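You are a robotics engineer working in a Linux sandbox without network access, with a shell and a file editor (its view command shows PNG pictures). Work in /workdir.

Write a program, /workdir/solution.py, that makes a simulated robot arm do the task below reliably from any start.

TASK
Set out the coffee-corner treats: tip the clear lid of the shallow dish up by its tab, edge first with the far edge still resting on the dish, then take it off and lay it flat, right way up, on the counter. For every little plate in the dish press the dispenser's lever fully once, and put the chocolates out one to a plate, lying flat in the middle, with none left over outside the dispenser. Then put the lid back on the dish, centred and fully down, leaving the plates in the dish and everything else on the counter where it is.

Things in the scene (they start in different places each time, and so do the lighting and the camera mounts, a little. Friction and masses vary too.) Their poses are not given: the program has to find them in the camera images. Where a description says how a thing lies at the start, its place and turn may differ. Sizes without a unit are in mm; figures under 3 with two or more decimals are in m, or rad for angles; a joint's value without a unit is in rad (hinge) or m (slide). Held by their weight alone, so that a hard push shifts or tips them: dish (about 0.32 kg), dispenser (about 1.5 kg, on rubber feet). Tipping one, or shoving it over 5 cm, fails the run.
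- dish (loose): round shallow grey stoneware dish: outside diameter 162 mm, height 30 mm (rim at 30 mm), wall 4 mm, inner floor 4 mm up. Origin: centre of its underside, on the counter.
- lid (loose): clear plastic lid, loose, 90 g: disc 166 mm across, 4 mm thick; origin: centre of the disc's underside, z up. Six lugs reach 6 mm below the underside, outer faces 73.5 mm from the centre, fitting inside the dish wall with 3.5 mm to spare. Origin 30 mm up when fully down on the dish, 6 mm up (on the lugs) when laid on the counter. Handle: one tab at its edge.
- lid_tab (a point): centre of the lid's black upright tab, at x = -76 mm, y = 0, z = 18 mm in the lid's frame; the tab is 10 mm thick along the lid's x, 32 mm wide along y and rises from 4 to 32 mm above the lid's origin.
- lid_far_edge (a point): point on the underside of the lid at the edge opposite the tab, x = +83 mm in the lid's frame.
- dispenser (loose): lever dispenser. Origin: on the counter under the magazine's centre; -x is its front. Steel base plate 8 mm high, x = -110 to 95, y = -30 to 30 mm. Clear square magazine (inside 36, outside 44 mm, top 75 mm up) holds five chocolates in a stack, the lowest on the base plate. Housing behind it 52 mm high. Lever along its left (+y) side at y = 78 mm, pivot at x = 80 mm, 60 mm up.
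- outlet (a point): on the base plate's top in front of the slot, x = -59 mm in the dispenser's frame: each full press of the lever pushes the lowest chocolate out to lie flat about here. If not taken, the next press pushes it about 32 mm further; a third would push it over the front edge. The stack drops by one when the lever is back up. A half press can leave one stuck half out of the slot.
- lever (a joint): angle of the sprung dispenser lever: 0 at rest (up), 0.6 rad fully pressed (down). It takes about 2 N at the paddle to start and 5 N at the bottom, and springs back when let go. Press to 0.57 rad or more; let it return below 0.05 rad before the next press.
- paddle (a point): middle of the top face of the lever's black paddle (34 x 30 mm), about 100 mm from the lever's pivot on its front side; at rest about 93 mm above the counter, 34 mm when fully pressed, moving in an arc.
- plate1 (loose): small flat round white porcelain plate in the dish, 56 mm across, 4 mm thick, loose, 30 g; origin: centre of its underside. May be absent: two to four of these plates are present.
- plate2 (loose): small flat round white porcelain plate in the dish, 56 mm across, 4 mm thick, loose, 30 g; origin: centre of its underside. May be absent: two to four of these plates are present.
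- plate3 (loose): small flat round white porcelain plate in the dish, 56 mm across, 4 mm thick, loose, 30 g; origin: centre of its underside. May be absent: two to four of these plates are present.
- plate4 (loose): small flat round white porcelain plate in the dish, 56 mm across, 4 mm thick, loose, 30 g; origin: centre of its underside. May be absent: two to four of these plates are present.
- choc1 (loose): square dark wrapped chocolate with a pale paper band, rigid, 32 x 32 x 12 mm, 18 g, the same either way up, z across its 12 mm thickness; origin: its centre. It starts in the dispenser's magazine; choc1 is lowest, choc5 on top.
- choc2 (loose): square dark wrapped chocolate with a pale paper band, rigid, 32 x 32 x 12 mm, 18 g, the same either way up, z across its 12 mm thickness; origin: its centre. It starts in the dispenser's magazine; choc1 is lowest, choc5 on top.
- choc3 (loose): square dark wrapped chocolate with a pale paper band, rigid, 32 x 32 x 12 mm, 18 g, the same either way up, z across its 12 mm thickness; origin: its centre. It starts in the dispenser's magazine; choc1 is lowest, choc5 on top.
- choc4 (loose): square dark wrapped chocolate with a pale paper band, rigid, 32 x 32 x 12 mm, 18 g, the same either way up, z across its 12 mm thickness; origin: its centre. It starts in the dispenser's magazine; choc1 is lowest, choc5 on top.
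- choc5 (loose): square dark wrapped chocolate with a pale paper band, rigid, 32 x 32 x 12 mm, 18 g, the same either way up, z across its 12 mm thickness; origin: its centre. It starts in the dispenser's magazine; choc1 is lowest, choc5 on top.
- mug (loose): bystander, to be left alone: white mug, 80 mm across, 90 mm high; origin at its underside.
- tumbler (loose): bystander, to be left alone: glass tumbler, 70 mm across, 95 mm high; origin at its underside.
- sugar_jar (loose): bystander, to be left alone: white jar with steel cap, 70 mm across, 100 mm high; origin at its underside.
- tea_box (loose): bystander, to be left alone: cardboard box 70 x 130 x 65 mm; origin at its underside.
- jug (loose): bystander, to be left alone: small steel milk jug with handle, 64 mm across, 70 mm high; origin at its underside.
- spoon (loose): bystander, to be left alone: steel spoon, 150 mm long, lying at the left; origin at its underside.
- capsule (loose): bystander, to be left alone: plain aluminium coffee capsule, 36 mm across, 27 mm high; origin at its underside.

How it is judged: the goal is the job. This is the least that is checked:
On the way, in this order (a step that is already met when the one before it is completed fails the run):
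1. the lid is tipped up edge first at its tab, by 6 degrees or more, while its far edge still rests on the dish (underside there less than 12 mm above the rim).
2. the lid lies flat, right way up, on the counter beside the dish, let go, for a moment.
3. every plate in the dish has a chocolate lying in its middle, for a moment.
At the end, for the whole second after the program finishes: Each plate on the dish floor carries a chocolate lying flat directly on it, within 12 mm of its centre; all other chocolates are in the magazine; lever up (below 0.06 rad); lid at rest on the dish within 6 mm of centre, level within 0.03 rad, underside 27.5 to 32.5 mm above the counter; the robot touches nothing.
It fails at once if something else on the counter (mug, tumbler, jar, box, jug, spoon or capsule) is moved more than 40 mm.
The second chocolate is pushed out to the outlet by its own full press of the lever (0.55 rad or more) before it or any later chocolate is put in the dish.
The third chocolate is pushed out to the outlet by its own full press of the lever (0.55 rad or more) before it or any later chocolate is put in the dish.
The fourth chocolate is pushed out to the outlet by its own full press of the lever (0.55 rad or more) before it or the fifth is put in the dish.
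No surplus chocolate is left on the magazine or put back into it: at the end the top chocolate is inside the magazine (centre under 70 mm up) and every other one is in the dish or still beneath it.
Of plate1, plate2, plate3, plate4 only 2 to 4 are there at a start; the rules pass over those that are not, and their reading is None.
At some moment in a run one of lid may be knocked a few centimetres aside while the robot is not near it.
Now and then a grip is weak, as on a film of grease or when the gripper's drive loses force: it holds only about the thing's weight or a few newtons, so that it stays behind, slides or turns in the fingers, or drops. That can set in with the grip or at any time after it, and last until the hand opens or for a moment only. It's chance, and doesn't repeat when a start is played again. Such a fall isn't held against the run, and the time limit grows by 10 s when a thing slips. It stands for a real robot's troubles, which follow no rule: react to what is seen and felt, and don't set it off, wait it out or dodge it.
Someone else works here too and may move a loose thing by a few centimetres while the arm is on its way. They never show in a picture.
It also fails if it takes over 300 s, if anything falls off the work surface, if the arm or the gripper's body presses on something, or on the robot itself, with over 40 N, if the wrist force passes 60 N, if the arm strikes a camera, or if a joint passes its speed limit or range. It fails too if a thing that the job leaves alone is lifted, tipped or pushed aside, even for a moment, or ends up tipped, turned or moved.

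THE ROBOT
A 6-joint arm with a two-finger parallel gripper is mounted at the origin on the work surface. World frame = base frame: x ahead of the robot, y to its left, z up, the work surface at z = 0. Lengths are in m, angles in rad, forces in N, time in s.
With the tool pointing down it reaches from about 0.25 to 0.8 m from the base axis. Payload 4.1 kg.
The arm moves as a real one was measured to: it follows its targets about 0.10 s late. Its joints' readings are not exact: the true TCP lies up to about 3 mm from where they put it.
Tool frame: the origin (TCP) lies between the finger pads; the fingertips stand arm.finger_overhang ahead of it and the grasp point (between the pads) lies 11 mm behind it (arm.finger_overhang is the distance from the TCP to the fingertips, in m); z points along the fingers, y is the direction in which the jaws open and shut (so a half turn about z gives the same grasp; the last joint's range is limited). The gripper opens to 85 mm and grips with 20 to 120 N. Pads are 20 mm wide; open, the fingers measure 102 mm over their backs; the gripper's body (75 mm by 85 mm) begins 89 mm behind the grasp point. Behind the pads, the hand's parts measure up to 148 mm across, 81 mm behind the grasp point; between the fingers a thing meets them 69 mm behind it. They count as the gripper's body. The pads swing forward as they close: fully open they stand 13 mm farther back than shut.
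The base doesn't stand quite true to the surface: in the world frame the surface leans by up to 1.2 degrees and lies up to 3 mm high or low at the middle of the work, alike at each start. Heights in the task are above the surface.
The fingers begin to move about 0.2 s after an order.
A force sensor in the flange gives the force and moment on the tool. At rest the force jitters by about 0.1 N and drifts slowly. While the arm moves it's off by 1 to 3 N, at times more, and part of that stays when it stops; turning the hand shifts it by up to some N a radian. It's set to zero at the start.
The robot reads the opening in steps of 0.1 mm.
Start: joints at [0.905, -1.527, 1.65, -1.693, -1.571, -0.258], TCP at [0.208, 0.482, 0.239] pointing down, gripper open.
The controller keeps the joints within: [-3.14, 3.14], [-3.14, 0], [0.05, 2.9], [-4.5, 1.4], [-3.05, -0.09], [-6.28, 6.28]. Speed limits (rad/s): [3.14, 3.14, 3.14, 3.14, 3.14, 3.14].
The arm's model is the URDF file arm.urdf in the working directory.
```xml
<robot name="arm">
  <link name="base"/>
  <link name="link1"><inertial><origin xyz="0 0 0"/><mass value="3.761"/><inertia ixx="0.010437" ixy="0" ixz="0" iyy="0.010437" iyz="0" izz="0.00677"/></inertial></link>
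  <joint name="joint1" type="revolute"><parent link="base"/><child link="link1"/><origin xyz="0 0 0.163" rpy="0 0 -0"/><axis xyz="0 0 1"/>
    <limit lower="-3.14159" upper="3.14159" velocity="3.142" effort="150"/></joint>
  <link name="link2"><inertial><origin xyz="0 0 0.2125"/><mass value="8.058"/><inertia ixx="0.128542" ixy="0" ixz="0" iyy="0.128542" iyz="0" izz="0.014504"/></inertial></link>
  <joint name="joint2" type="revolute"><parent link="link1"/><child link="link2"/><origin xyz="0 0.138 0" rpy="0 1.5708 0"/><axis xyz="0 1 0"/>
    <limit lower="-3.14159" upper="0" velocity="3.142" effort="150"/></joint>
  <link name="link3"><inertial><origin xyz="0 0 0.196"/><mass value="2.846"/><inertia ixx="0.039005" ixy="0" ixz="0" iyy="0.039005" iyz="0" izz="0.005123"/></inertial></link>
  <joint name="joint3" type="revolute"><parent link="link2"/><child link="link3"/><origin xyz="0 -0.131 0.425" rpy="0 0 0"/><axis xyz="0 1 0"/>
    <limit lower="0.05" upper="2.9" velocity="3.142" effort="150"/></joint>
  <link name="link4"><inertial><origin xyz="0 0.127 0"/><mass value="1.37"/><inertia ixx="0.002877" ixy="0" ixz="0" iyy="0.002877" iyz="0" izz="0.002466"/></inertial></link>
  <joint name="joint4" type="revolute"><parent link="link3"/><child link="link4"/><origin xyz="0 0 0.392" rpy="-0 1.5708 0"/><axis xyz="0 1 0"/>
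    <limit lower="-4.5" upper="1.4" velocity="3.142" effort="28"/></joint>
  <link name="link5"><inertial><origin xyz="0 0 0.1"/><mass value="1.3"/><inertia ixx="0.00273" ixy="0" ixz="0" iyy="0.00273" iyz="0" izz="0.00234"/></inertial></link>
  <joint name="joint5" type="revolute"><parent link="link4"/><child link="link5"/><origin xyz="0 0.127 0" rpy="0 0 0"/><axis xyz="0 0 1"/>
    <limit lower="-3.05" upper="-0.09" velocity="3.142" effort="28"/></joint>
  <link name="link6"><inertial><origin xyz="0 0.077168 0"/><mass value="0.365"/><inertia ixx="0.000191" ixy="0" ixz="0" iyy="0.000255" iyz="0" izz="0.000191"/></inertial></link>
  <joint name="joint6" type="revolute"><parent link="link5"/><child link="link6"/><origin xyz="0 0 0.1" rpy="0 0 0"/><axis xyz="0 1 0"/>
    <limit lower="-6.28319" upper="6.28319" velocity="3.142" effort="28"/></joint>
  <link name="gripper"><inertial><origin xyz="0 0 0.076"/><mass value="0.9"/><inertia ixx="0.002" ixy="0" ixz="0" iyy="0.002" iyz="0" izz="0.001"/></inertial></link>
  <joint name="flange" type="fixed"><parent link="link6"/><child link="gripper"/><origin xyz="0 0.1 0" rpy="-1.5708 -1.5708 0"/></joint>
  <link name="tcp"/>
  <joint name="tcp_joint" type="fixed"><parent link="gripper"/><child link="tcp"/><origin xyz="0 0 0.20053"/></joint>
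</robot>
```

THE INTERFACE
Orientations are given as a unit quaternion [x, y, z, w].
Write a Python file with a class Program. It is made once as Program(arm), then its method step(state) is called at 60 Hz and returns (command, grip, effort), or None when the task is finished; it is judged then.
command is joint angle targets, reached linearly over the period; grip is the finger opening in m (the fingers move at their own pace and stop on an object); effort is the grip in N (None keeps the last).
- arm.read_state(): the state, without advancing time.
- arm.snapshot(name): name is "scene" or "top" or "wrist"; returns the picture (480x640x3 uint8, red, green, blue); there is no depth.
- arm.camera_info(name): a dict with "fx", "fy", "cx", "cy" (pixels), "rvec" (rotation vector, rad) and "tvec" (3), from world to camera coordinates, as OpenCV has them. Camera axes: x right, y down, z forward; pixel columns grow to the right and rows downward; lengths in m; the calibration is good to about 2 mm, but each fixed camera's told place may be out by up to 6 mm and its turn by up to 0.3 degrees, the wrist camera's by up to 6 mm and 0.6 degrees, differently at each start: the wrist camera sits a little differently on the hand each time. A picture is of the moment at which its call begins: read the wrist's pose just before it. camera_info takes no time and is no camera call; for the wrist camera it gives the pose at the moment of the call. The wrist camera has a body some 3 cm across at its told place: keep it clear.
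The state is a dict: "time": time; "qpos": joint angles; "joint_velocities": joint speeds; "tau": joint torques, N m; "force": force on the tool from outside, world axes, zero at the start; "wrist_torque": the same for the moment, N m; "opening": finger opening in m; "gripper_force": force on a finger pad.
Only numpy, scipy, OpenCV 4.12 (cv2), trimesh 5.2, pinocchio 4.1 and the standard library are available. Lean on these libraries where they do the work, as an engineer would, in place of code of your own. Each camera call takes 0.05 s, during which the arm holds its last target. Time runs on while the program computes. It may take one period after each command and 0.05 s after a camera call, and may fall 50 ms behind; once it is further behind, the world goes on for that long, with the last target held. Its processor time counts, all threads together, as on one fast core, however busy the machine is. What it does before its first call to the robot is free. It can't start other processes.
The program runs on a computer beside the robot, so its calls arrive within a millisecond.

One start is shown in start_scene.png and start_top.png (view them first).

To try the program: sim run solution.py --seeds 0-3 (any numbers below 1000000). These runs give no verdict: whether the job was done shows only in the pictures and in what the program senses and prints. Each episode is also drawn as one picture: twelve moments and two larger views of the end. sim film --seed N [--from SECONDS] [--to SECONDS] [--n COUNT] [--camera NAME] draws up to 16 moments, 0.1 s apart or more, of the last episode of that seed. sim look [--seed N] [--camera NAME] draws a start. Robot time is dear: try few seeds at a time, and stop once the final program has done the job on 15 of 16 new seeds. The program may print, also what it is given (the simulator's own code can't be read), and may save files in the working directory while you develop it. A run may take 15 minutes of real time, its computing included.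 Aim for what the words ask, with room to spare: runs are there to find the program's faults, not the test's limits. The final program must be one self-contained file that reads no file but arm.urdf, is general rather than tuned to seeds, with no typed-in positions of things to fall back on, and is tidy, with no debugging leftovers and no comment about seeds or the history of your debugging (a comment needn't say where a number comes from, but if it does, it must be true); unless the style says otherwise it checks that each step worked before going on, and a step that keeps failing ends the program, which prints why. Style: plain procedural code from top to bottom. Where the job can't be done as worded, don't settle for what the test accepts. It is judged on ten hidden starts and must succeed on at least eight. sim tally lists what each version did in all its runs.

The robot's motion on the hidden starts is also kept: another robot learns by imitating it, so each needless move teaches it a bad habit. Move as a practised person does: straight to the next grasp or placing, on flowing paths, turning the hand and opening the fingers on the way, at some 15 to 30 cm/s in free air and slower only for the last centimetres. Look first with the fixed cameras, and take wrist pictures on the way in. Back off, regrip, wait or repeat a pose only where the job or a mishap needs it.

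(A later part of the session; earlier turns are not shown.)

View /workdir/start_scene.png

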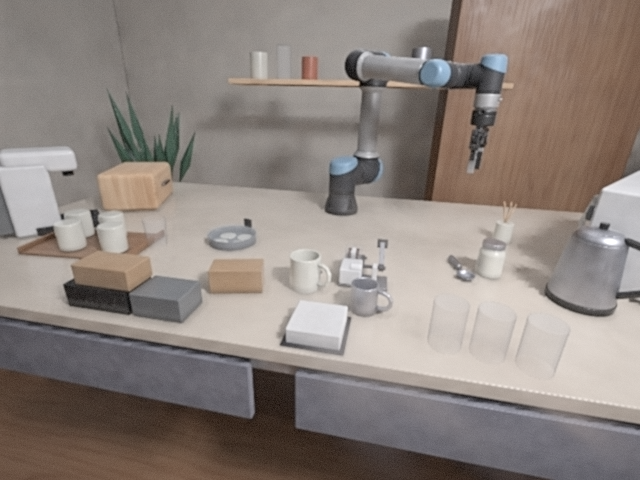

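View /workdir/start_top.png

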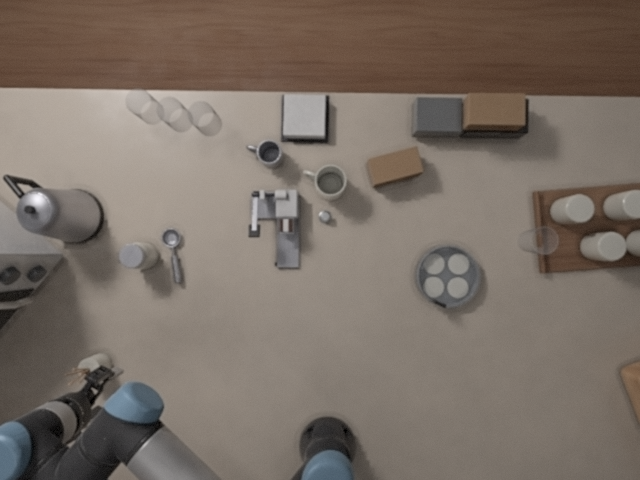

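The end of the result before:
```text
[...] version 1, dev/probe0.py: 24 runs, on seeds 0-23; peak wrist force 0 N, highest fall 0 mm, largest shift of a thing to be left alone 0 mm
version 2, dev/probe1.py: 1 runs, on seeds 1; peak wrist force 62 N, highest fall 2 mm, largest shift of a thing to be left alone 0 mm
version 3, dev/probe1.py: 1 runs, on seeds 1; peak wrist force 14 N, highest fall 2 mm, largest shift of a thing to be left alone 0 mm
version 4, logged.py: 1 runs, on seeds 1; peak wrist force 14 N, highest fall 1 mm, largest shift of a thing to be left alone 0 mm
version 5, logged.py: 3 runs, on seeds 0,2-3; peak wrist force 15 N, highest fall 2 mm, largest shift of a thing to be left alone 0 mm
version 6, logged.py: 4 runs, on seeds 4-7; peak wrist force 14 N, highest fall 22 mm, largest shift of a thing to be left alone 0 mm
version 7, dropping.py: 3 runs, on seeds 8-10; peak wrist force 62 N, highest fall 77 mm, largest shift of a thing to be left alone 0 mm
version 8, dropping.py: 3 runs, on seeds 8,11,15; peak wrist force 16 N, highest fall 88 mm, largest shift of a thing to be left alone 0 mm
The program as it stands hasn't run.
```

```bash
cd /workdir && cat -n solution.py | sed -n 1000,1200p; cd dev; cat off.py show.py common.py vis.py ends.py
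```

```bash
cd /workdir/dev && python t11.py 5 9 10 && python t12.py 0 2 3 4 5 6 7 9 10 11 15
```

```text
  1000	def pick_choc():
  1001	    """Take the loose chocolate by two opposite sides; tell whether it is held."""
  1002	    opening = 0.042 if apart(scene.choc, scene.dish) < DISH_RADIUS else 0.05
  1003	
  1004	    def aim():
  1005	        yaw = nearest_turn(scene.choc[5], robot.goal[5], np.pi / 2)
  1006	        return roomy_pose([make_pose(*scene.choc[:2], scene.choc[2] + CHOC_GRIP_Z, yaw=yaw + turn)
  1007	                           for turn in (0, -np.pi / 2, np.pi / 2)], opening)
  1008	
  1009	    robot.grip = opening
  1010	    if not (yield from approach(aim, see_choc, above=0.05)):
  1011	        yield from find_lost_choc()
  1012	    elif (yield from lower_to(aim()[2], early=0.05)):
  1013	        if (yield from grasp(0.031, CHOC, make_pose(z=-CHOC_GRIP_Z))):
  1014	            return True
  1015	        yield from release(opening)
  1016	    return False
  1017	
  1018	
  1019	def put_choc(plate):
  1020	    """Lay the held chocolate on the plate; tell whether it is then seen in the middle."""
  1021	    def aim():
  1022	        yaws = robot.goal[5] + np.radians([0, -15, 15, -30, 30, -50, 50, -70, 70, 90])
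  1023	        return roomy_pose([make_pose(*plate.pose[:2], PLATE_TOP + 0.006 + CHOC_GRIP_Z, yaw=yaw) for yaw in yaws], 0.037)
  1024	
  1025	    if not (yield from approach(aim, see_dish_and_plates, above=0.045)):
  1026	        raise Failure("the dish is not to be seen")
  1027	    yield from touch_down(aim()[2], 0.002, 0.01, slack=0.007)
  1028	    scene.choc = compose(robot.goal, robot.held.in_hand)
  1029	    yield from release(0.037)
  1030	    robot.grip = 0.046
  1031	    yield from rise_to(robot.goal[2] + 0.06)
  1032	    if not see_choc((yield from glance()), 0.02):
  1033	        yield from find_lost_choc()
  1034	    return apart(scene.choc, plate.pose) < 0.007
  1035	
  1036	
  1037	def serve(plate):
  1038	    yield from dispense()
  1039	    for _ in range(TRIES + 2):
  1040	        try:
  1041	            if (yield from pick_choc()) and (yield from put_choc(plate)):
  1042	                plate.choc = scene.choc
  1043	                return
  1044	        except Slipped:
  1045	            fell = note_slip("chocolate")
  1046	            scene.choc = make_pose(*fell[:2], floor_under(fell) + 0.006, yaw=fell[5])
  1047	    raise Failure("a chocolate cannot be laid on its plate")
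  1048	
  1049	
  1050	# ---------------------------------------------------------------- the job
  1051	
  1052	def do_job():
  1053	    calibrate_wrist_camera()
  1054	    survey()
  1055	    yield from open_dish()
  1056	    while empty_plates():
  1057	        yield from serve(max(empty_plates(), key=lambda plate: apart(plate.pose, scene.dispenser)))
  1058	    yield from close_dish()
  1059	    print(f"done: {len(scene.plates)} plates served")
  1060	
  1061	
  1062	class Program:
  1063	    def __init__(self, arm):
  1064	        set_up_arm(arm)
  1065	        self.job = do_job()
  1066	
  1067	    def step(self, state):
  1068	        robot.state = state
  1069	        try:
  1070	            next(self.job)
  1071	        except StopIteration:
  1072	            return None
  1073	        except Failure as reason:
  1074	            print("giving up:", reason)
  1075	            return None
  1076	        return next_command()
import sys,os;sys.path[:0]=['/workdir','/workdir/dev'];os.chdir('/workdir')
from common import *
import solution as so, time
from solution import robot,scene
class Arm:
    finger_overhang=.008
    def __init__(s,d): s.d=d
    def read_state(s): return s.d['state']
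    def camera_info(s,n): return s.d[n][1]
    def snapshot(s,n): return s.d[n][0]
FITS=[]
_fit=so.fit_edges
def fit(view,outlines,guess,*a,**k):
    r=_fit(view,outlines,guess,*a,**k);FITS.append((view,outlines,guess,r));return r
so.fit_edges=fit
MATCH=[]
_m=so.match
def match(*a,**k):
    r=_m(*a,**k);MATCH.append((a[2].__name__,r));return r
so.match=match
def overlay(im,fits,k=1,seen=None):
    o=im.copy()
    if seen is not None: o[seen<.5,2]=160
    o=cv2.resize(o,None,fx=k,fy=k,interpolation=cv2.INTER_CUBIC)
    for v,ol,g,(p,ag) in fits:
        for _,_,e in ol:
            for a,b in (so.project(v,so.placed(p,e))+.5)*k-.5:
                cv2.line(o,tuple((a*16).astype(int)),tuple((b*16).astype(int)),(0,255,0) if ag>.5 else (255,0,0),1,cv2.LINE_AA,4)
    return o
if __name__=='__main__':
    out=[];C=[]
    for i,s in enumerate(S):
        so.set_up_arm(Arm(s));t=time.process_time();so.calibrate_wrist_camera();t1=time.process_time();c=FITS[-1][3];C.append(c[0]);FITS.clear();MATCH.clear()
        try: so.survey()
        except so.Failure as e: print(e)
        t2=time.process_time()
        robot.held=so.SimpleNamespace(solid=so.TAB);sp=so.place_for_lid();t3=time.process_time()
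        print(i,(c[0]*1e3).round(1),round(c[1],2),'|',[round(f[3][1],2) for f in FITS],[round(float(r[0]),2) for m in MATCH for r in m[1]],len(scene.plates),np.round([t1-t,t2-t1,t3-t2],2))
        v=FITS[0][0];o=overlay(s['top'][0],FITS)
        for P,col in ((scene.bystanders*[1,1,0],(255,0,0)),(so.placed(scene.lid,so.TAB),(255,255,0)),(so.placed(sp,so.drum_mm(83,(0,))),(0,0,255)),(so.placed(sp,so.TAB),(0,0,255))):
            for q in so.project(v,P): cv2.circle(o,tuple(q.round().astype(int)),1,col,-1)
        out.append(o[120:440,60:600])
    print(np.mean(C,0)*1e3,np.std(C,0)*1e3)
    save('m.png',mosaic(out[:12],3));save('m2.png',mosaic(out[12:24],3))
from common import *
import sys
def load(seed):
    f=open(f'/workdir/data/seed_{seed}.pkl','rb');R=[]
    while True:
        try: R.append(pickle.load(f))
        except Exception: return R
def pictures(R):
    out=[]
    for r in R:
        if r[0]=='pic': out.append([r,[]])
        if r[0]=='fit': out[-1][1].append(r)
    return out
def tile(p,fits,k=1):
    o=cv2.resize(p[2],None,fx=k,fy=k,interpolation=cv2.INTER_CUBIC)
    for f in fits:
        for e in f[1]:
            for a,b in (e+.5)*k-.5: cv2.line(o,tuple((a*16).astype(int)),tuple((b*16).astype(int)),(0,255,0) if f[2][1]>.6 else (255,0,0),1,cv2.LINE_AA,4)
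    cv2.putText(o,f"{p[4]['time']:.2f} "+' '.join(f'{f[2][1]:.2f}' for f in fits[:8]),(5,20),0,.6,(255,255,0),2)
    return o
if __name__=='__main__':
    R=load(sys.argv[1]);t0,t1=map(float,sys.argv[2:4]) if len(sys.argv)>2 else (0,999);t=0
    for r in R:
        if r[0]=='st':
            if r[1]['time']-t>.075 and t0<t<t1: print(f"   gap {r[1]['time']-t:.2f} at {t:.2f}")
            t=r[1]['time']
        if not t0<=t<=t1: continue
        if r[0]=='ev' and (r[2][0]=='<' or 'touch' in r[2]) and 'lower' not in r[2]: print(f'{r[1]:.2f}',r[2],r[3])
        if r[0]=='fit' and r[3] not in('see_plates','<listcomp>','calibrate_wrist_camera'): print('      ',r[3],r[2][0],round(r[2][1],2))
    T=[tile(*p) for p in pictures(R) if t0<=p[0][4]['time']<=t1 and p[0][4]['time']>.5]
    for n in range(0,len(T),12): save(f'w{n//12}.png',cv2.resize(mosaic(T[n:n+12],4),None,fx=.78,fy=.78,interpolation=cv2.INTER_AREA))
import numpy as np, pickle, glob, cv2, pinocchio as pin
np.set_printoptions(precision=4,suppress=True,linewidth=150)
S=[pickle.load(open(f,'rb')) for f in sorted(glob.glob('/workdir/data/start_*.pkl'))]
def pose(ci):
    R=cv2.Rodrigues(np.array(ci['rvec']))[0]; return R.T,-R.T@ci['tvec']
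def mosaic(I,c):
    I=list(I)
    while len(I)%c: I.append(np.zeros_like(I[0]))
    return np.vstack([np.hstack(I[i:i+c]) for i in range(0,len(I),c)])
def save(n,im): cv2.imwrite('/workdir/pics/'+n,im[...,::-1] if im.ndim==3 else im)
from common import *
from base import fk
from types import SimpleNamespace as NS
from scipy.spatial.transform import Rotation
from itertools import product
def frame(p):
    T=np.eye(4);T[:3,:3]=Rotation.from_euler('xyz',p[3:]).as_matrix();T[:3,3]=p[:3];return T
def apply(T,P): return P@T[:3,:3].T+T[:3,3]
def box(x,y,z): return np.array(list(product(x,y,z)))*1e-3
def drum(r,zs,n=32):
    a=np.arange(n)*2*np.pi/n
    return np.vstack([np.c_[r*np.cos(a),r*np.sin(a),a*0+z] for z in zs])*1e-3
def mkview(im,ci):
    T=np.eye(4);T[:3,:3]=cv2.Rodrigues(np.array(ci['rvec']))[0];T[:3,3]=ci['tvec']
    f=np.log(cv2.GaussianBlur(im.astype('f'),(0,0),.8)+8)
    return NS(im=im,T=T,f=np.array([ci['fx'],ci['fy']]),c=np.array([ci['cx'],ci['cy']]),light=f[...,1].copy(),cool=cv2.GaussianBlur(f[...,2]-f[...,0],(0,0),1),red=f[...,0]-f[...,1],seen=np.ones(im.shape[:2],'f'))
def project(v,P):
    C=apply(v.T,P);return C[...,:2]/C[...,2:]*v.f+v.c
def sample(F,px): return cv2.remap(F,px.astype('f'),None,cv2.INTER_LINEAR)
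def outline(v,solids,pose,gap=5):
    pts,nor=[],[]
    for s in solids:
        px=project(v,apply(frame(pose),s));h=cv2.convexHull(px.astype('f'),returnPoints=False)[:,0]
        for a,b in zip(h,np.roll(h,-1)):
            d=px[b]-px[a];L=np.hypot(*d);n=max(1,int(L/gap));u=(np.arange(n)[:,None]+.5)/n
            pts.append(s[a]+u*(s[b]-s[a]));nor.append(np.tile([d[1]/L,-d[0]/L],(n,1)))
    return np.vstack(pts),np.vstack(nor)
def edges(v,F,px,nor,reach):
    line=px[:,None]+nor[:,None]*np.arange(-reach-2,reach+3)[:,None]
    pr=sample(F,line);sl=pr[:,:-2]-pr[:,2:];k=sl[:,1:-1].argmax(1)+1;i=np.arange(len(k))
    a,b,c=sl[i,k-1],sl[i,k],sl[i,k+1]
    return k-reach-1+np.clip((a-c)/(2*np.minimum(a-2*b+c,-1e-6)),-.5,.5),b,sample(v.seen,line).min(1)>.99
def fit(v,F,solids,pose,spread,reaches,con,dbg=None):
    g=np.array(pose,float);pose=g.copy();spread=np.array(spread)
    for reach in reaches:
        pts,nor=outline(v,solids,pose);px=project(v,apply(frame(pose),pts))
        sh,st,seen=edges(v,F,px,nor,reach);ok=seen&(st>con)
        J=np.stack([((project(v,apply(frame(pose+d*.01),pts))-px)*nor).sum(1)*100 for d in np.diag(spread)],1)
        cur=(pose-g)/np.maximum(spread,1e-9);step=np.zeros(6)
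        for sc in np.geomspace(reach/2,max(.5,reach/8),4):
            w=ok/(1+((sh-J@step)/sc)**2)**2
            step=np.linalg.solve(J.T@(J*w[:,None])+np.eye(6),J.T@(w*sh)-cur)
        pose=pose+step*spread
    r=sh-J@step;inl=ok&(abs(r)<1)
    if dbg is not None: dbg.append((px+nor*(J@step)[:,None],px+nor*sh[:,None],inl,pts,nor))
    return pose,inl.sum()/max(1,seen.sum()),np.sqrt((r[inl]**2).mean())
def draw(im,dbg,k=2):
    o=cv2.resize(im,None,fx=k,fy=k,interpolation=cv2.INTER_CUBIC)
    for m,e,inl,*_ in dbg:
        for a,b,i in zip(m,e,inl):
            cv2.circle(o,tuple(((a+.5)*k-.5).round().astype(int)),1,(0,255,0) if i else (255,0,0),-1)
    return o
def pads(g=42.68,w=11,tip=-5,t=1.3,L=37.5): return [box((-w,w),(s*g,s*(g+t)),(tip-L,tip)) for s in (-1,1)]
def calib(im,ci,q,dbg=None,**k):
    v=mkview(im,ci);C=v.T@fk(q);v.T=np.eye(4)
    return fit(v,-v.light,[apply(C,p) for p in pads(**k)],np.zeros(6),[.003]*3+[.005]*3,(24,16,8,4,2,2),.05,dbg)
if __name__=='__main__':
    out=[];P=[]
    for s in S:
        dbg=[];r=calib(*s['wrist'],s['state']['qpos'],dbg);print(r[0][:3]*1e3,np.degrees(r[0][3:]),r[1:]);P.append(r[0])
        out.append(draw(s['wrist'][0],dbg)[520:,:1000])
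    print(np.mean(P,0),np.std(P,0))
    save('m.png',mosaic(out[:6],2))
from common import *
import sys
out=[]
for s in sys.argv[1:]:
    f=max(glob.glob(f'/workdir/pics/film_*_{s}.png'),key=lambda f:int(f.split('_')[1]));im=cv2.imread(f)[675:,:,::-1]
    o=np.hstack([im[:400,:600],im[50:450,700:1100]]).copy();cv2.putText(o,s,(5,50),0,1,(255,255,0),2);out.append(o)
save('ends.png',mosaic(out,2))
```

```text
5 [0.8613 1.2946]
9 [-0.4337  0.8513]
10 [0.7728 0.774 ]
seed 0 cam [ 2.3  3.4  0.3 -0.7 -4.9 -3.3]
   held 5.0 on counter (array([ 0.8,  0.6, -0. ]), np.float64(0.93)) (array([0.6, 0.5, 0.6]), np.float64(0.93))
   held 39.5833  (array([0.8, 1. , 0. ]), np.float64(0.58)) (array([0.7, 0.9, 0.7]), np.float64(0.6))
   end: tab-lid [ 0.1 -0.3] dish now [ 0.4 -0.4] 0.86
seed 2 cam [ 0.3  3.7  3.4 -0.2  3.2  3.5]
   held 4.6167 on counter (array([ 0.8, -0.2,  0. ]), np.float64(0.88)) (array([ 0.6, -0.3,  0.9]), np.float64(0.91))
   held 52.35  (array([0.7, 1.1, 0. ]), np.float64(0.47)) (array([0.6, 1.1, 1. ]), np.float64(0.54))
   end: tab-lid [0.5 0. ] dish now [ 0.2 -0.7] 0.62
seed 3 cam [ 0.3  0.2 -1.3 -0.6 -2.6 -1.7]
   held 6.95 on counter (array([ 0.6, -4.6, -0. ]), np.float64(0.92)) (array([ 0.5, -4.6,  0.5]), np.float64(0.94))
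   held 50.1833  (array([ 0.4,  1.3, -0. ]), np.float64(0.9)) (array([0.3, 1.2, 0.5]), np.float64(0.9))
   end: tab-lid [0.  0.1] dish now [-0.7 -0.5] 0.74
seed 4 cam [ 0.1 -2.4  5.5 -0.7 -1.4 -2.4]
   held 5.0 on counter (array([ 0.4,  1.6, -0. ]), np.float64(0.87)) (array([0.1, 1.5, 1.3]), np.float64(0.98))
   held 40.2 on counter (array([ 0.5,  2.1, -0. ]), np.float64(0.78)) (array([0.1, 1.9, 2.5]), np.float64(0.96))
   held 41.3667  (array([0.5, 1.9, 0. ]), np.float64(0.27)) (array([0.2, 1.5, 1.5]), np.float64(0.35))
   end: tab-lid [0.4 1.1] dish now [ 0.9 -0.1] 0.86
seed 5 cam [ 1.2 -5.2  2.5 -0.5  0.9  1.6]
   held 6.4 on counter (array([ 0.6,  1.1, -0. ]), np.float64(0.89)) (array([0.5, 1. , 0.8]), np.float64(0.89))
   held 40.5 on counter (array([ 0.8,  0.2, -0. ]), np.float64(0.88)) (array([0.6, 0.1, 1.3]), np.float64(0.94))
   held 41.5667  (array([0.6, 0.9, 0. ]), np.float64(0.91)) (array([ 0.6,  0.9, -0. ]), np.float64(0.89))
   end: tab-lid [-0.3  1.5] dish now [ 1.  -0.3] 0.79
seed 6 cam [ 2.1  1.  -3.2 -0.6 -2.3 -3.4]
   held 5.2167 on counter (array([ 0.2,  0.9, -0. ]), np.float64(0.89)) (array([-0.1,  0.8,  1.8]), np.float64(0.97))
   held 37.25 on counter (array([ 0.4,  0.7, -0. ]), np.float64(0.82)) (array([0. , 0.4, 2.7]), np.float64(0.94))
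   held 38.35  (array([-0.2,  1.2,  0. ]), np.float64(0.44)) (array([-0.2,  1.2, -3. ]), np.float64(0.53))
   end: tab-lid [0.3 1.5] dish now [ 0.7 -0.6] 0.82
seed 7 cam [-1.8  0.5  0.2 -2.   0.5 -0.3]
   held 6.3667 on counter (array([ 0.4,  1.8, -0. ]), np.float64(0.87)) (array([-0. ,  1.5,  2.3]), np.float64(0.93))
   held 45.4 on counter (array([ 0.5,  2.6, -0. ]), np.float64(0.84)) (array([0.1, 2.3, 3. ]), np.float64(0.91))
   held 46.7667  (array([0.3, 1.7, 0. ]), np.float64(0.68)) (array([0.3, 1.7, 0.3]), np.float64(0.69))
   held 47.2833  (array([0.4, 1.9, 0. ]), np.float64(0.52)) (array([0.1, 1.5, 2.3]), np.float64(0.54))
   held 47.6333  (array([0.4, 2. , 0. ]), np.float64(0.42)) (array([0.2, 1.5, 2.3]), np.float64(0.47))
   end: tab-lid [0.4 1. ] dish now [0.5 0.1] 0.68
seed 9 cam [ 2.2  0.2 -0.  -0.   1.  -0.1]
   held 7.8333 on counter (array([ 1.1, -8.3, -0. ]), np.float64(0.93)) (array([ 1. , -8.1,  2.9]), np.float64(0.86))
   held 8.3667 on counter (array([ 1.5, -7.9, -0. ]), np.float64(0.84)) (array([ 1.3, -7.7,  2. ]), np.float64(0.93))
   held 32.0 on counter (array([ 1. ,  1.3, -0. ]), np.float64(0.86)) (array([0.7, 1.1, 2.4]), np.float64(0.88))
   held 33.15  (array([0.7, 1.9, 0. ]), np.float64(0.85)) (array([0.7, 1.8, 0.3]), np.float64(0.85))
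   end: tab-lid [-0.5  0.8] dish now [-1.4  0.4] 0.68
seed 10 cam [-3.7  2.7  5.   0.3 -2.6 -1.8]
   held 5.1667 on counter (array([ 0.5,  1.3, -0. ]), np.float64(0.8)) (array([0.3, 1.2, 1.1]), np.float64(0.89))
   held 33.55 on counter (array([ 0.7,  1.4, -0. ]), np.float64(0.74)) (array([0.3, 1.1, 2.4]), np.float64(0.94))
   held 34.7667  (array([-2.3, -1.7, -0. ]), np.float64(0.18)) (array([-0.1,  0.6, -5. ]), np.float64(0.39))
   end: tab-lid [0.4 1. ] dish now [ 0.3 -0. ] 0.8
seed 11 cam [ 1.1  3.7  4.8 -1.1  4.6  3.4]
   held 12.2667 on counter (array([ 0.8,  1.1, -0. ]), np.float64(0.88)) (array([ 0.8,  1.2, -0.4]), np.float64(0.88))
   held 37.7167 on counter (array([ 0.8, -2.8,  0. ]), np.float64(0.86)) (array([ 0.3, -3. ,  2.9]), np.float64(0.96))
   held 38.9  (array([0.2, 0.3, 0. ]), np.float64(0.25)) (array([ 0. , -0.3,  1.9]), np.float64(0.33))
   end: tab-lid [0.1 0.6] dish now [-0.3  0.5] 0.57
seed 15 cam [-5.6 -0.2 -2.8 -1.7 -0.9 -0.4]
   held 15.1  (array([ 2.6,  2.7, -0. ]), np.float64(0.18)) (array([ 2.3,  3. , -7.4]), np.float64(0.19))
   held 16.1167 on counter (array([ 1.6, -4. , -0. ]), np.float64(0.6)) (array([ 0.8, -4.2,  3.7]), np.float64(0.94))
   held 42.6833 on counter (array([ 0.8,  0. , -0. ]), np.float64(0.78)) (array([ 0.6, -0.1,  1.8]), np.float64(0.9))
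   held 44.1333  (array([-0.1, -0.1, -0. ]), np.float64(0.43)) (array([-0.3, -0.4,  1.2]), np.float64(0.45))
   end: tab-lid [0.  0.5] dish now [-0.2 -0.8] 0.8
```

View /workdir/pics/m3.png

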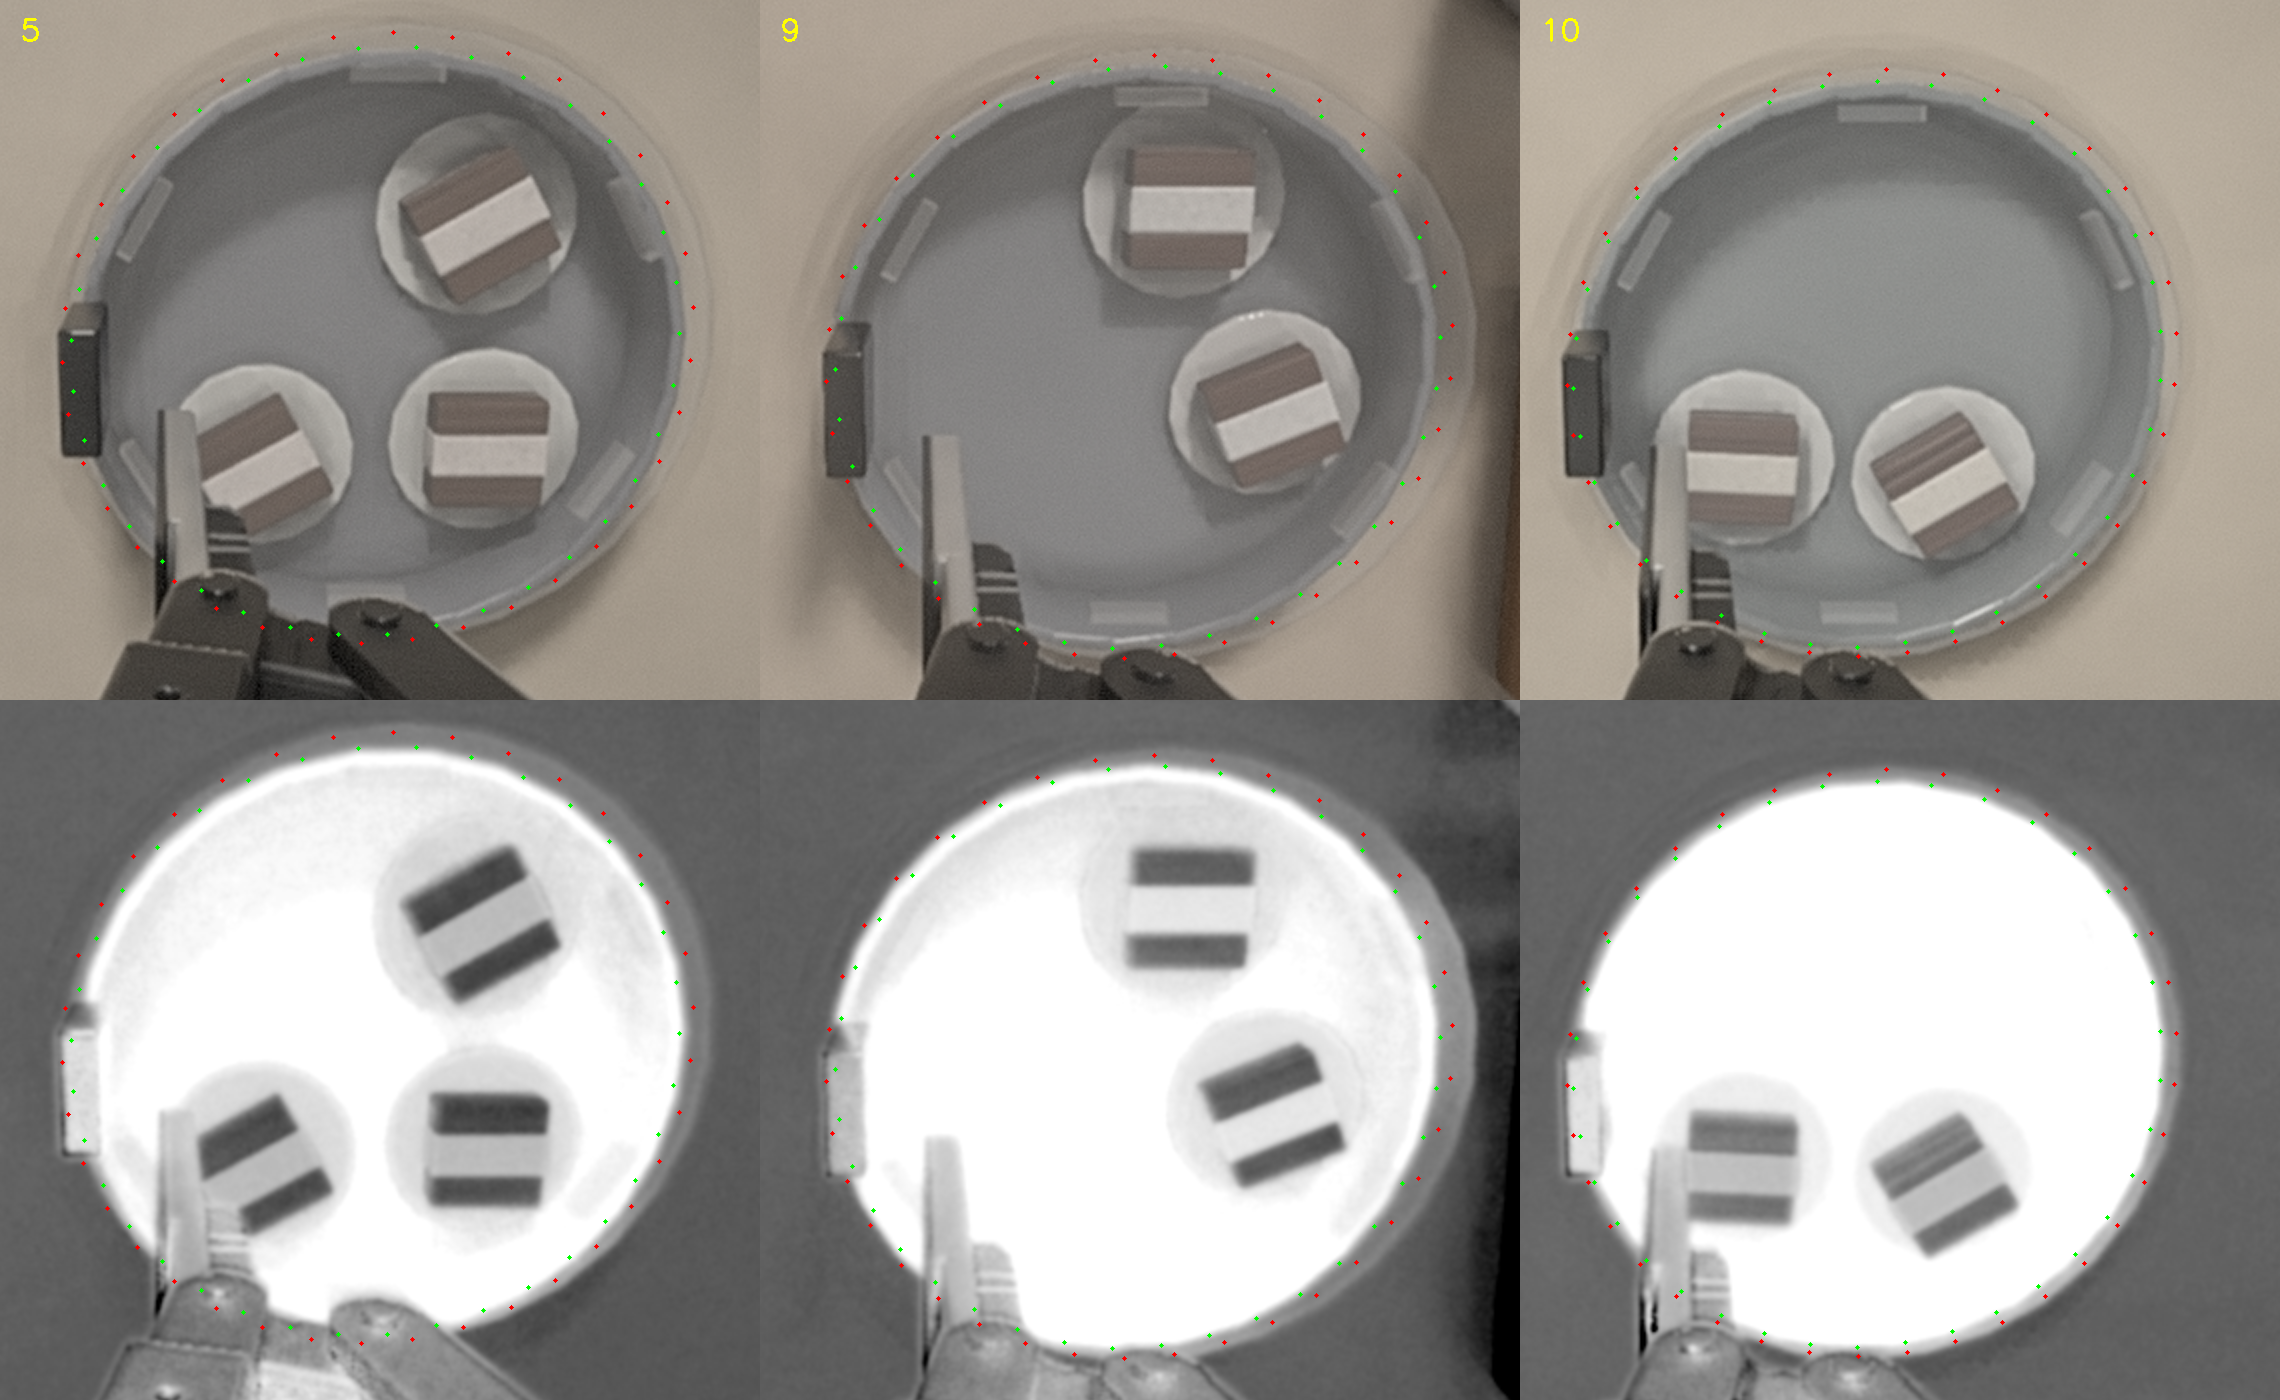

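```bash
cd /workdir/dev && cat > t13.py <<'E'
from replay import *
out=[]
for seed,t in [(7,47.63),(5,41.57),(9,33.15),(4,41.37),(10,34.77),(11,38.9)]:
    P=pictures(load(seed));so.set_up_arm(Arm({'state':P[0][0][4]}))
    p=min(P,key=lambda p:abs(p[0][4]['time']-t))[0]
    robot.arm=Arm({'state':p[4],p[1]:p[2:4]});robot.held=None;robot.camera_fix=p[6];vars(scene).update(copy.deepcopy(p[7]));v=so.take_picture('wrist')
    g=so.pose_of(v.hand@so.frame(p[5]['in_hand']))
    print(seed,so.relative(g,scene.dish)[:3]*1e3, np.linalg.inv(v.matrix@so.frame(g))[:3,3]*1e3)
    o=cv2.resize(p[2],None,fx=1.5,fy=1.5,interpolation=cv2.INTER_CUBIC)
    out.append(o[:,300:])
save('m.png',mosaic(out,3))
E
python t13.py
```

View /workdir/pics/m.png

```text
7 [ -0.6882  24.5924 -95.8496] [-54.1994  73.4176 199.2891]
5 [ 39.8811 -27.6343 -60.0204] [-57.1453  70.1657 203.0181]
9 [ 44.1873 -17.7966 -60.0871] [-58.1611  74.5464 199.1832]
4 [ -0.3871  48.0548 -60.062 ] [-56.118   72.3697 205.1578]
10 [ 12.8114  44.6816 -60.1178] [-52.326   77.8437 203.451 ]
11 [  4.9911  45.6166 -70.1271] [-57.1019  82.8972 203.0237]
```

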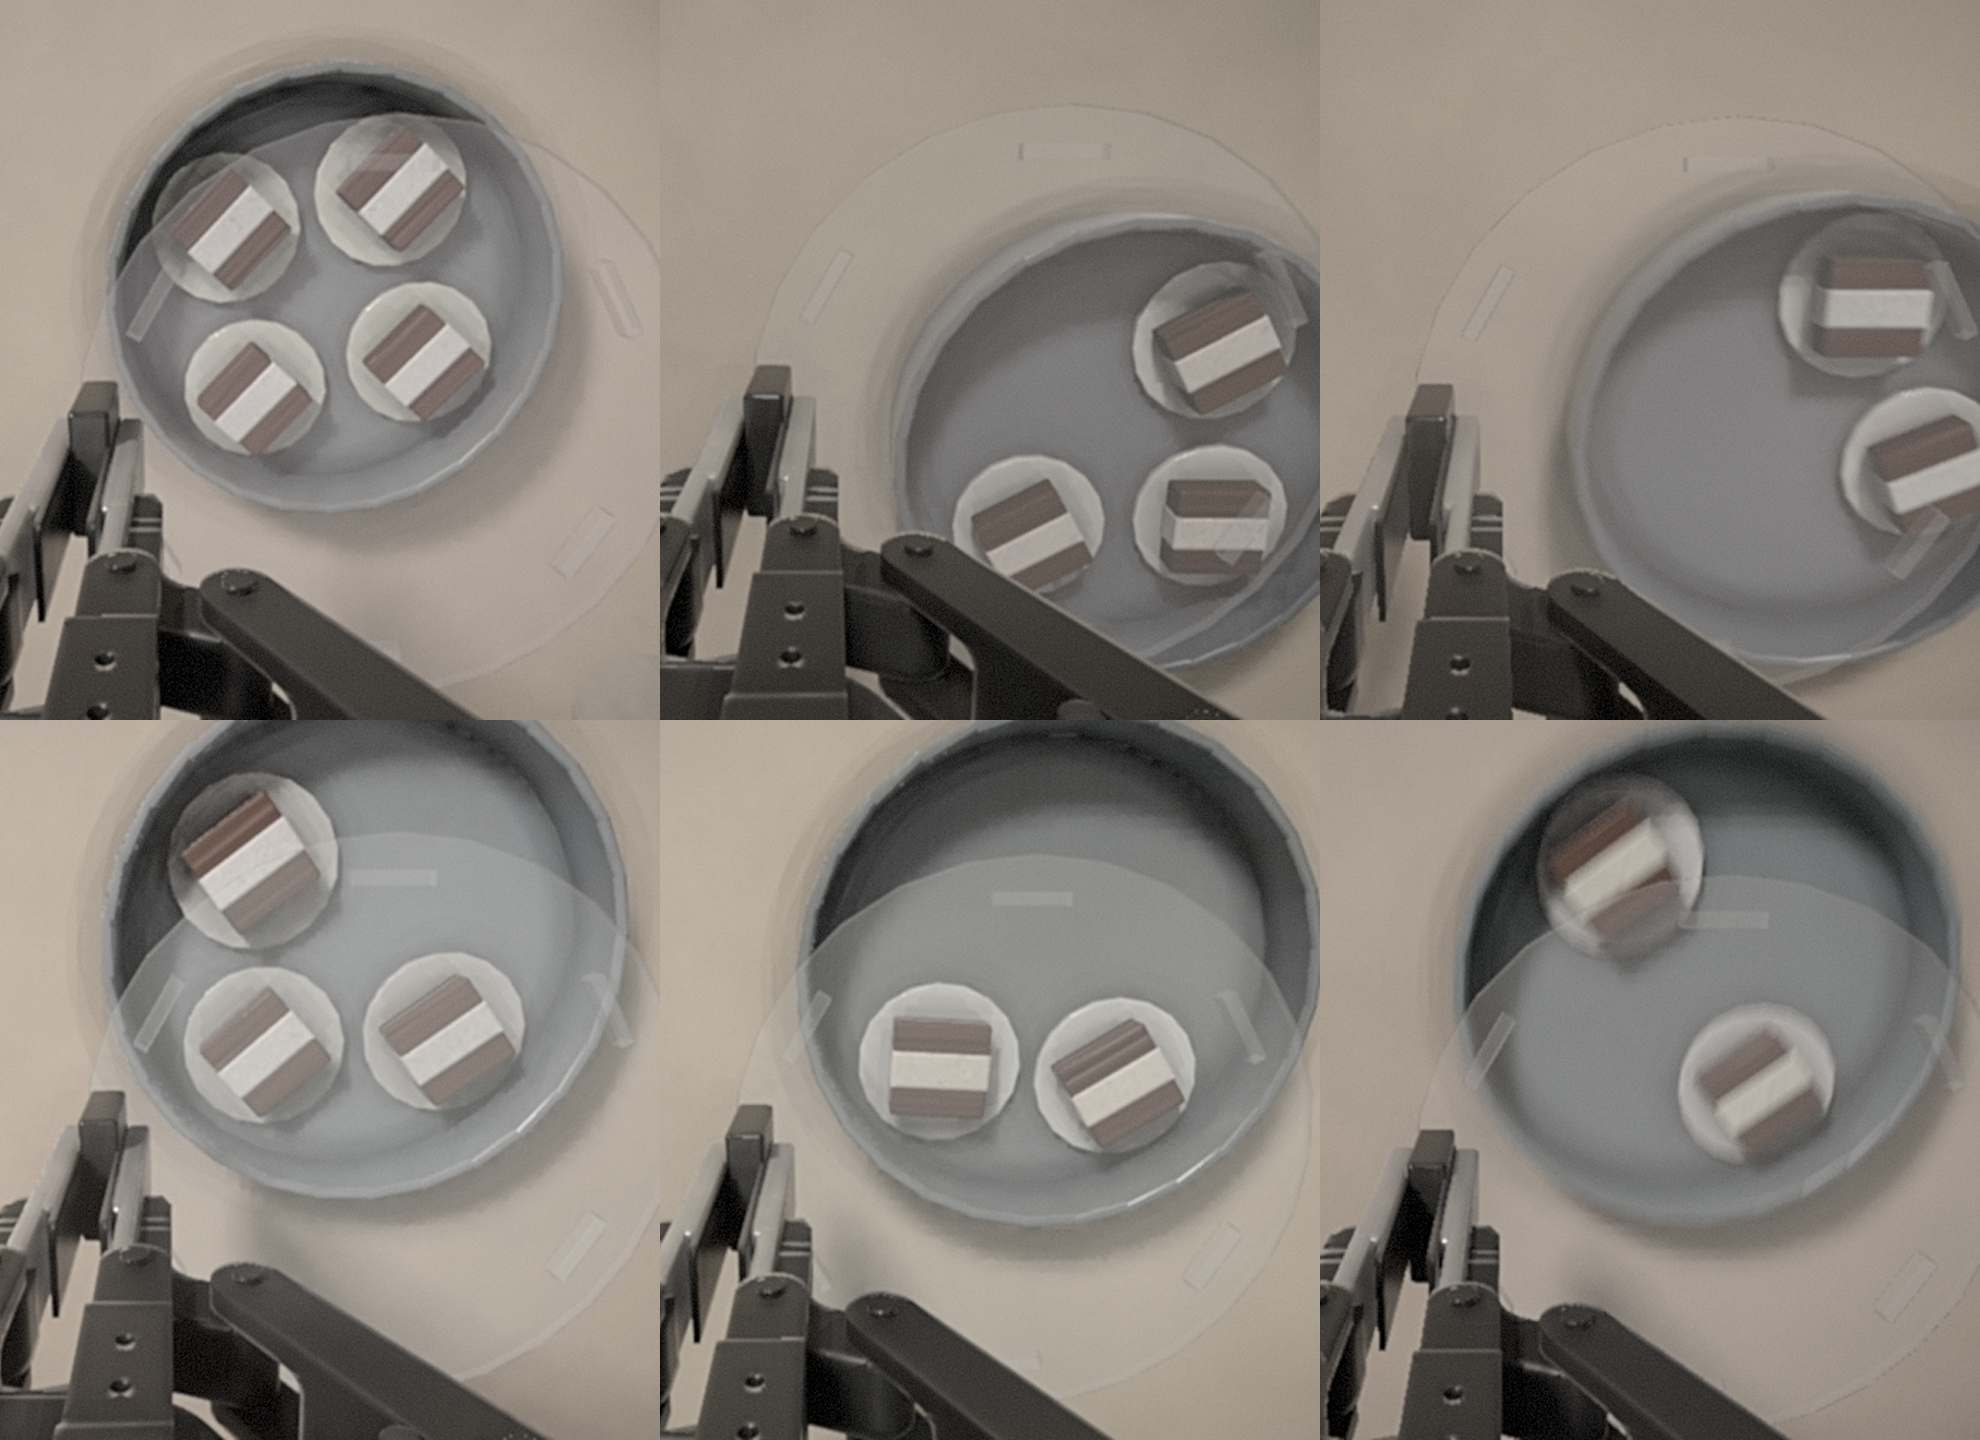

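```bash
cd /workdir/dev && cat plot.py | head -30; cat > t14.py <<'E'
from replay import *
np.set_printoptions(precision=3)
for seed in sys.argv[1:]:
    R=load(seed)
    t0=[r for r in R if r[0]=='ev' and r[2]=='>touch_down'][-1];t1=[r for r in R if r[0]=='ev' and r[2]=='<touch_down'][-1][1]
    S_=[r for r in R if r[0]=='st' and t0[1]<r[1]['time']<t1+.25]
    print('seed',seed,t0[3])
    b=[r for r in S_ if r[3][2]-t0[3][0]>.01][-1]
    for r in [r for r in S_ if r[3][2]-t0[3][0]<.016][::4]:
        Rm=so.frame(so.make_pose(yaw=r[3][5]))[:3,:3]
        F=(np.array(r[1]['force'])-b[1]['force'])@Rm;M=(np.array(r[1]['wrist_torque'])-b[1]['wrist_torque'])@Rm
        print(f"  h {(r[3][2]-t0[3][0])*1e3:5.1f} F {F.round(1)} M {M} open {r[1]['opening']*1e3:.1f} g {r[1]['gripper_force']:.1f}")
E
python t14.py 5 9 11 10 0 4
```

```text
from show import *
def plot(seed,t0=0,t1=999,W=1900):
    R=load(seed);st=[r for r in R if r[0]=='st' and t0<=r[1]['time']<=t1]
    t=np.array([r[1]['time'] for r in st]);h=np.array([r[3] for r in st])
    v=np.linalg.norm(np.gradient(h[:,:3],t,axis=0),axis=1);im=np.full((420,W,3),255,'u1');X=(t-t[0])/(t[-1]-t[0])*(W-1)
    for y in range(0,401,100): cv2.line(im,(0,410-y),(W,410-y),(220,220,220))
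    for s in range(int(t[0])+1,int(t[-1])+1):
        x=int(np.interp(s,t,X));cv2.line(im,(x,0),(x,420),(235,235,235));cv2.putText(im,str(s),(x,12),0,.4,(0,0,0))
    for y,c in ((v*1e3,(255,0,0)),(h[:,2]*2e3,(0,0,255)),(np.array([r[1]['opening'] for r in st])*2e3,(0,160,0)),(300+h[:,5]*50,(200,0,200)),(200+np.array([r[1]['force'][2] for r in st])*5,(120,120,120))):
        cv2.polylines(im,[np.c_[X,410-y].astype('i')],False,c,1,cv2.LINE_AA)
    for r in R:
        if r[0]=='pic' and t0<=r[4]['time']<=t1: cv2.circle(im,(int(np.interp(r[4]['time'],t,X)),415),3,(0,0,0),-1)
    return im
if __name__=='__main__':
    a=sys.argv[1:];save('m.png',np.vstack([plot(a[i],float(a[i+1]),float(a[i+2])) for i in range(0,len(a),3)]))
seed 5 [np.float64(0.039), 0.003, 0.01]
  h   2.8 F [-1.2  0.1 -1.1] M [-0.104  0.     0.022] open 8.8 g 22.4
  h   9.5 F [-0.7  1.4 -0.8] M [0.044 0.005 0.01 ] open 8.8 g 22.4
  h  13.0 F [-0.4  0.1  0.1] M [-0.029  0.005  0.018] open 8.8 g 22.4
  h   7.3 F [-1.3 -0.2 -0.8] M [-0.028  0.048  0.043] open 8.8 g 22.4
  h   3.8 F [-0.4  0.5  0.1] M [0.027 0.012 0.008] open 8.8 g 22.4
  h   2.3 F [-0.9  0.9  0.6] M [0.015 0.03  0.016] open 8.8 g 22.4
  h   1.4 F [-0.7  0.9  0.5] M [0.008 0.022 0.026] open 8.8 g 22.4
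  h   0.8 F [-0.9  0.8  0.5] M [0.018 0.032 0.018] open 8.8 g 22.4
  h   0.1 F [-0.7  1.4  1.2] M [0.041 0.051 0.01 ] open 8.8 g 22.5
  h  -0.5 F [-0.5  1.9  3.6] M [ 0.022  0.112 -0.01 ] open 8.8 g 22.4
  h  -0.7 F [-0.7  2.1  4.2] M [-0.024  0.136 -0.004] open 8.8 g 22.3
  h  -0.5 F [-0.7  1.4  2.6] M [-0.082  0.15  -0.004] open 8.8 g 22.5
  h  -0.4 F [-0.8  1.1  2.5] M [-0.124  0.15   0.007] open 8.8 g 22.5
seed 9 [np.float64(0.039), 0.003, 0.01]
  h  14.7 F [-0.7  0.1  0.6] M [-0.014  0.011  0.002] open 8.7 g 21.2
  h   8.5 F [-0.   0.6 -0.5] M [ 0.021  0.014 -0.004] open 8.7 g 21.2
  h   4.5 F [0.  1.  2.9] M [-0.115 -0.156  0.052] open 8.7 g 21.7
  h   3.0 F [-0.1  1.8  3.9] M [-0.106 -0.222  0.045] open 8.7 g 23.0
  h   3.6 F [-0.2  2.2  4.7] M [ 0.13  -0.253  0.044] open 8.7 g 22.2
  h   4.0 F [-0.5  2.   3.8] M [ 0.074 -0.257  0.042] open 8.7 g 21.9
seed 11 [np.float64(0.039), 0.002, 0.01, 0.006]
  h   4.6 F [ 1.  -0.5 -1.6] M [-0.068 -0.13  -0.005] open 8.8 g 19.5
  h  13.6 F [ 0.6  0.1 -1.6] M [ 0.014  0.021 -0.004] open 8.8 g 19.5
  h  11.0 F [0. 0. 0.] M [0. 0. 0.] open 8.8 g 19.5
  h   7.5 F [0.8 0.  0.5] M [-0.005 -0.002 -0.006] open 8.8 g 19.5
  h   5.2 F [ 0.7 -0.4  0.5] M [-0.002 -0.008 -0.006] open 8.8 g 19.6
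  h   3.3 F [ 0.5 -0.2  0.2] M [-0.004 -0.005 -0.001] open 8.8 g 19.5
  h   2.0 F [0.1 0.3 2.1] M [-0.087 -0.026  0.   ] open 8.8 g 19.6
  h   1.3 F [-0.1  0.8  3. ] M [-0.134 -0.031 -0.004] open 8.8 g 20.2
  h   0.6 F [0.1 0.8 3.8] M [-0.168 -0.048 -0.001] open 8.8 g 21.1
  h   0.1 F [-0.1  1.4  6.9] M [ 0.001  0.145 -0.026] open 8.8 g 22.5
  h  -0.1 F [-0.1  1.3  7.2] M [-0.084  0.23  -0.031] open 8.8 g 22.9
  h   0.2 F [-0.4  0.9  4.8] M [-0.233  0.135 -0.017] open 8.8 g 22.0
  h   0.3 F [0.6 0.3 4.2] M [-0.296  0.009 -0.01 ] open 8.8 g 21.8
seed 10 [np.float64(0.039), 0.003, 0.01]
  h  15.0 F [-0.3  0.1  0.3] M [-0.032 -0.026 -0.002] open 8.0 g 27.1
  h  10.5 F [0. 0. 0.] M [0. 0. 0.] open 8.0 g 27.1
  h   8.4 F [-0.2  0.   0.3] M [ 0.012  0.002 -0.013] open 8.0 g 27.1
  h   7.5 F [0.1 0.3 1.5] M [-0.049 -0.005 -0.007] open 8.0 g 27.2
  h   6.8 F [-0.   0.7  2.1] M [-0.083 -0.037 -0.016] open 8.0 g 27.3
  h   6.2 F [-0.2  0.5  3.1] M [-0.1   -0.051 -0.011] open 8.0 g 27.4
  h   5.9 F [-1.   2.3 13.5] M [ 0.585  0.162 -0.038] open 8.0 g 28.4
  h   6.0 F [ 0.3 -0.6  3.3] M [-0.334 -0.286 -0.002] open 8.0 g 27.4
  h   6.1 F [ 0.4 -0.9  3.3] M [-0.322 -0.263 -0.009] open 8.0 g 27.4
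  h   6.1 F [-0.1 -0.1  1.4] M [-0.052  0.024  0.004] open 11.6 g 0.0
seed 0 [np.float64(0.039), 0.003, 0.01]
  h  14.8 F [0.  0.4 0.2] M [-0.013 -0.02  -0.013] open 8.6 g 23.0
  h   8.6 F [ 0.6  0.1 -0.6] M [ 0.003 -0.005 -0.011] open 8.6 g 23.0
  h   4.4 F [ 0.   0.9 -0.4] M [ 0.017 -0.    -0.003] open 8.6 g 23.0
  h   2.6 F [ 0.3 -0.2  0.4] M [ 0.007 -0.008 -0.013] open 8.6 g 23.0
  h   1.6 F [-0.2  0.1  0.5] M [ 0.007  0.006 -0.003] open 8.6 g 23.0
  h   0.9 F [0.3 0.3 0.7] M [ 0.012 -0.01  -0.011] open 8.6 g 23.0
  h   0.3 F [0.1 0.1 1.3] M [-0.019 -0.016 -0.016] open 8.6 g 23.0
  h  -0.4 F [0.1 0.6 2.3] M [-0.062 -0.054 -0.01 ] open 8.6 g 23.1
  h  -0.5 F [ 0.4  2.5 10.6] M [ 0.639 -0.11  -0.008] open 8.6 g 23.9
  h  -0.4 F [ 0.3 -0.5  2.6] M [-0.282 -0.078 -0.006] open 8.6 g 23.1
  h  -0.4 F [ 0.6 -0.2  2.5] M [-0.276 -0.083 -0.007] open 8.6 g 23.1
seed 4 [np.float64(0.039), 0.003, 0.01]
  h  14.7 F [0.1 1.1 0.5] M [ 0.011 -0.006 -0.008] open 8.6 g 23.5
  h   8.5 F [ 0.8  0.5 -1. ] M [ 0.012 -0.003 -0.008] open 8.6 g 23.5
  h   4.3 F [-0.5  0.3 -0.3] M [ 0.006  0.033 -0.013] open 8.6 g 23.5
  h   2.4 F [-0.2  0.3  0.2] M [ 0.014  0.043 -0.015] open 8.6 g 23.5
  h   1.5 F [-0.3  0.6  0.2] M [ 0.023  0.031 -0.013] open 8.6 g 23.5
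  h   0.9 F [-0.3  0.6  0.6] M [ 0.012  0.039 -0.022] open 8.6 g 23.5
  h   0.2 F [-0.7  0.7  1. ] M [-0.037  0.068 -0.012] open 8.6 g 23.6
  h  -0.2 F [-2.7  1.7 10.9] M [ 0.226  0.826 -0.074] open 8.6 g 24.5
  h  -0.1 F [-0.2  0.1  3.2] M [-0.108  0.056 -0.051] open 8.6 g 23.8
  h  -0.0 F [-0.2 -0.1  2.4] M [-0.171  0.013 -0.034] open 8.6 g 23.7
  h  -0.1 F [-0.2  0.1  1.5] M [-0.219  0.053 -0.018] open 9.9 g 3.7
```

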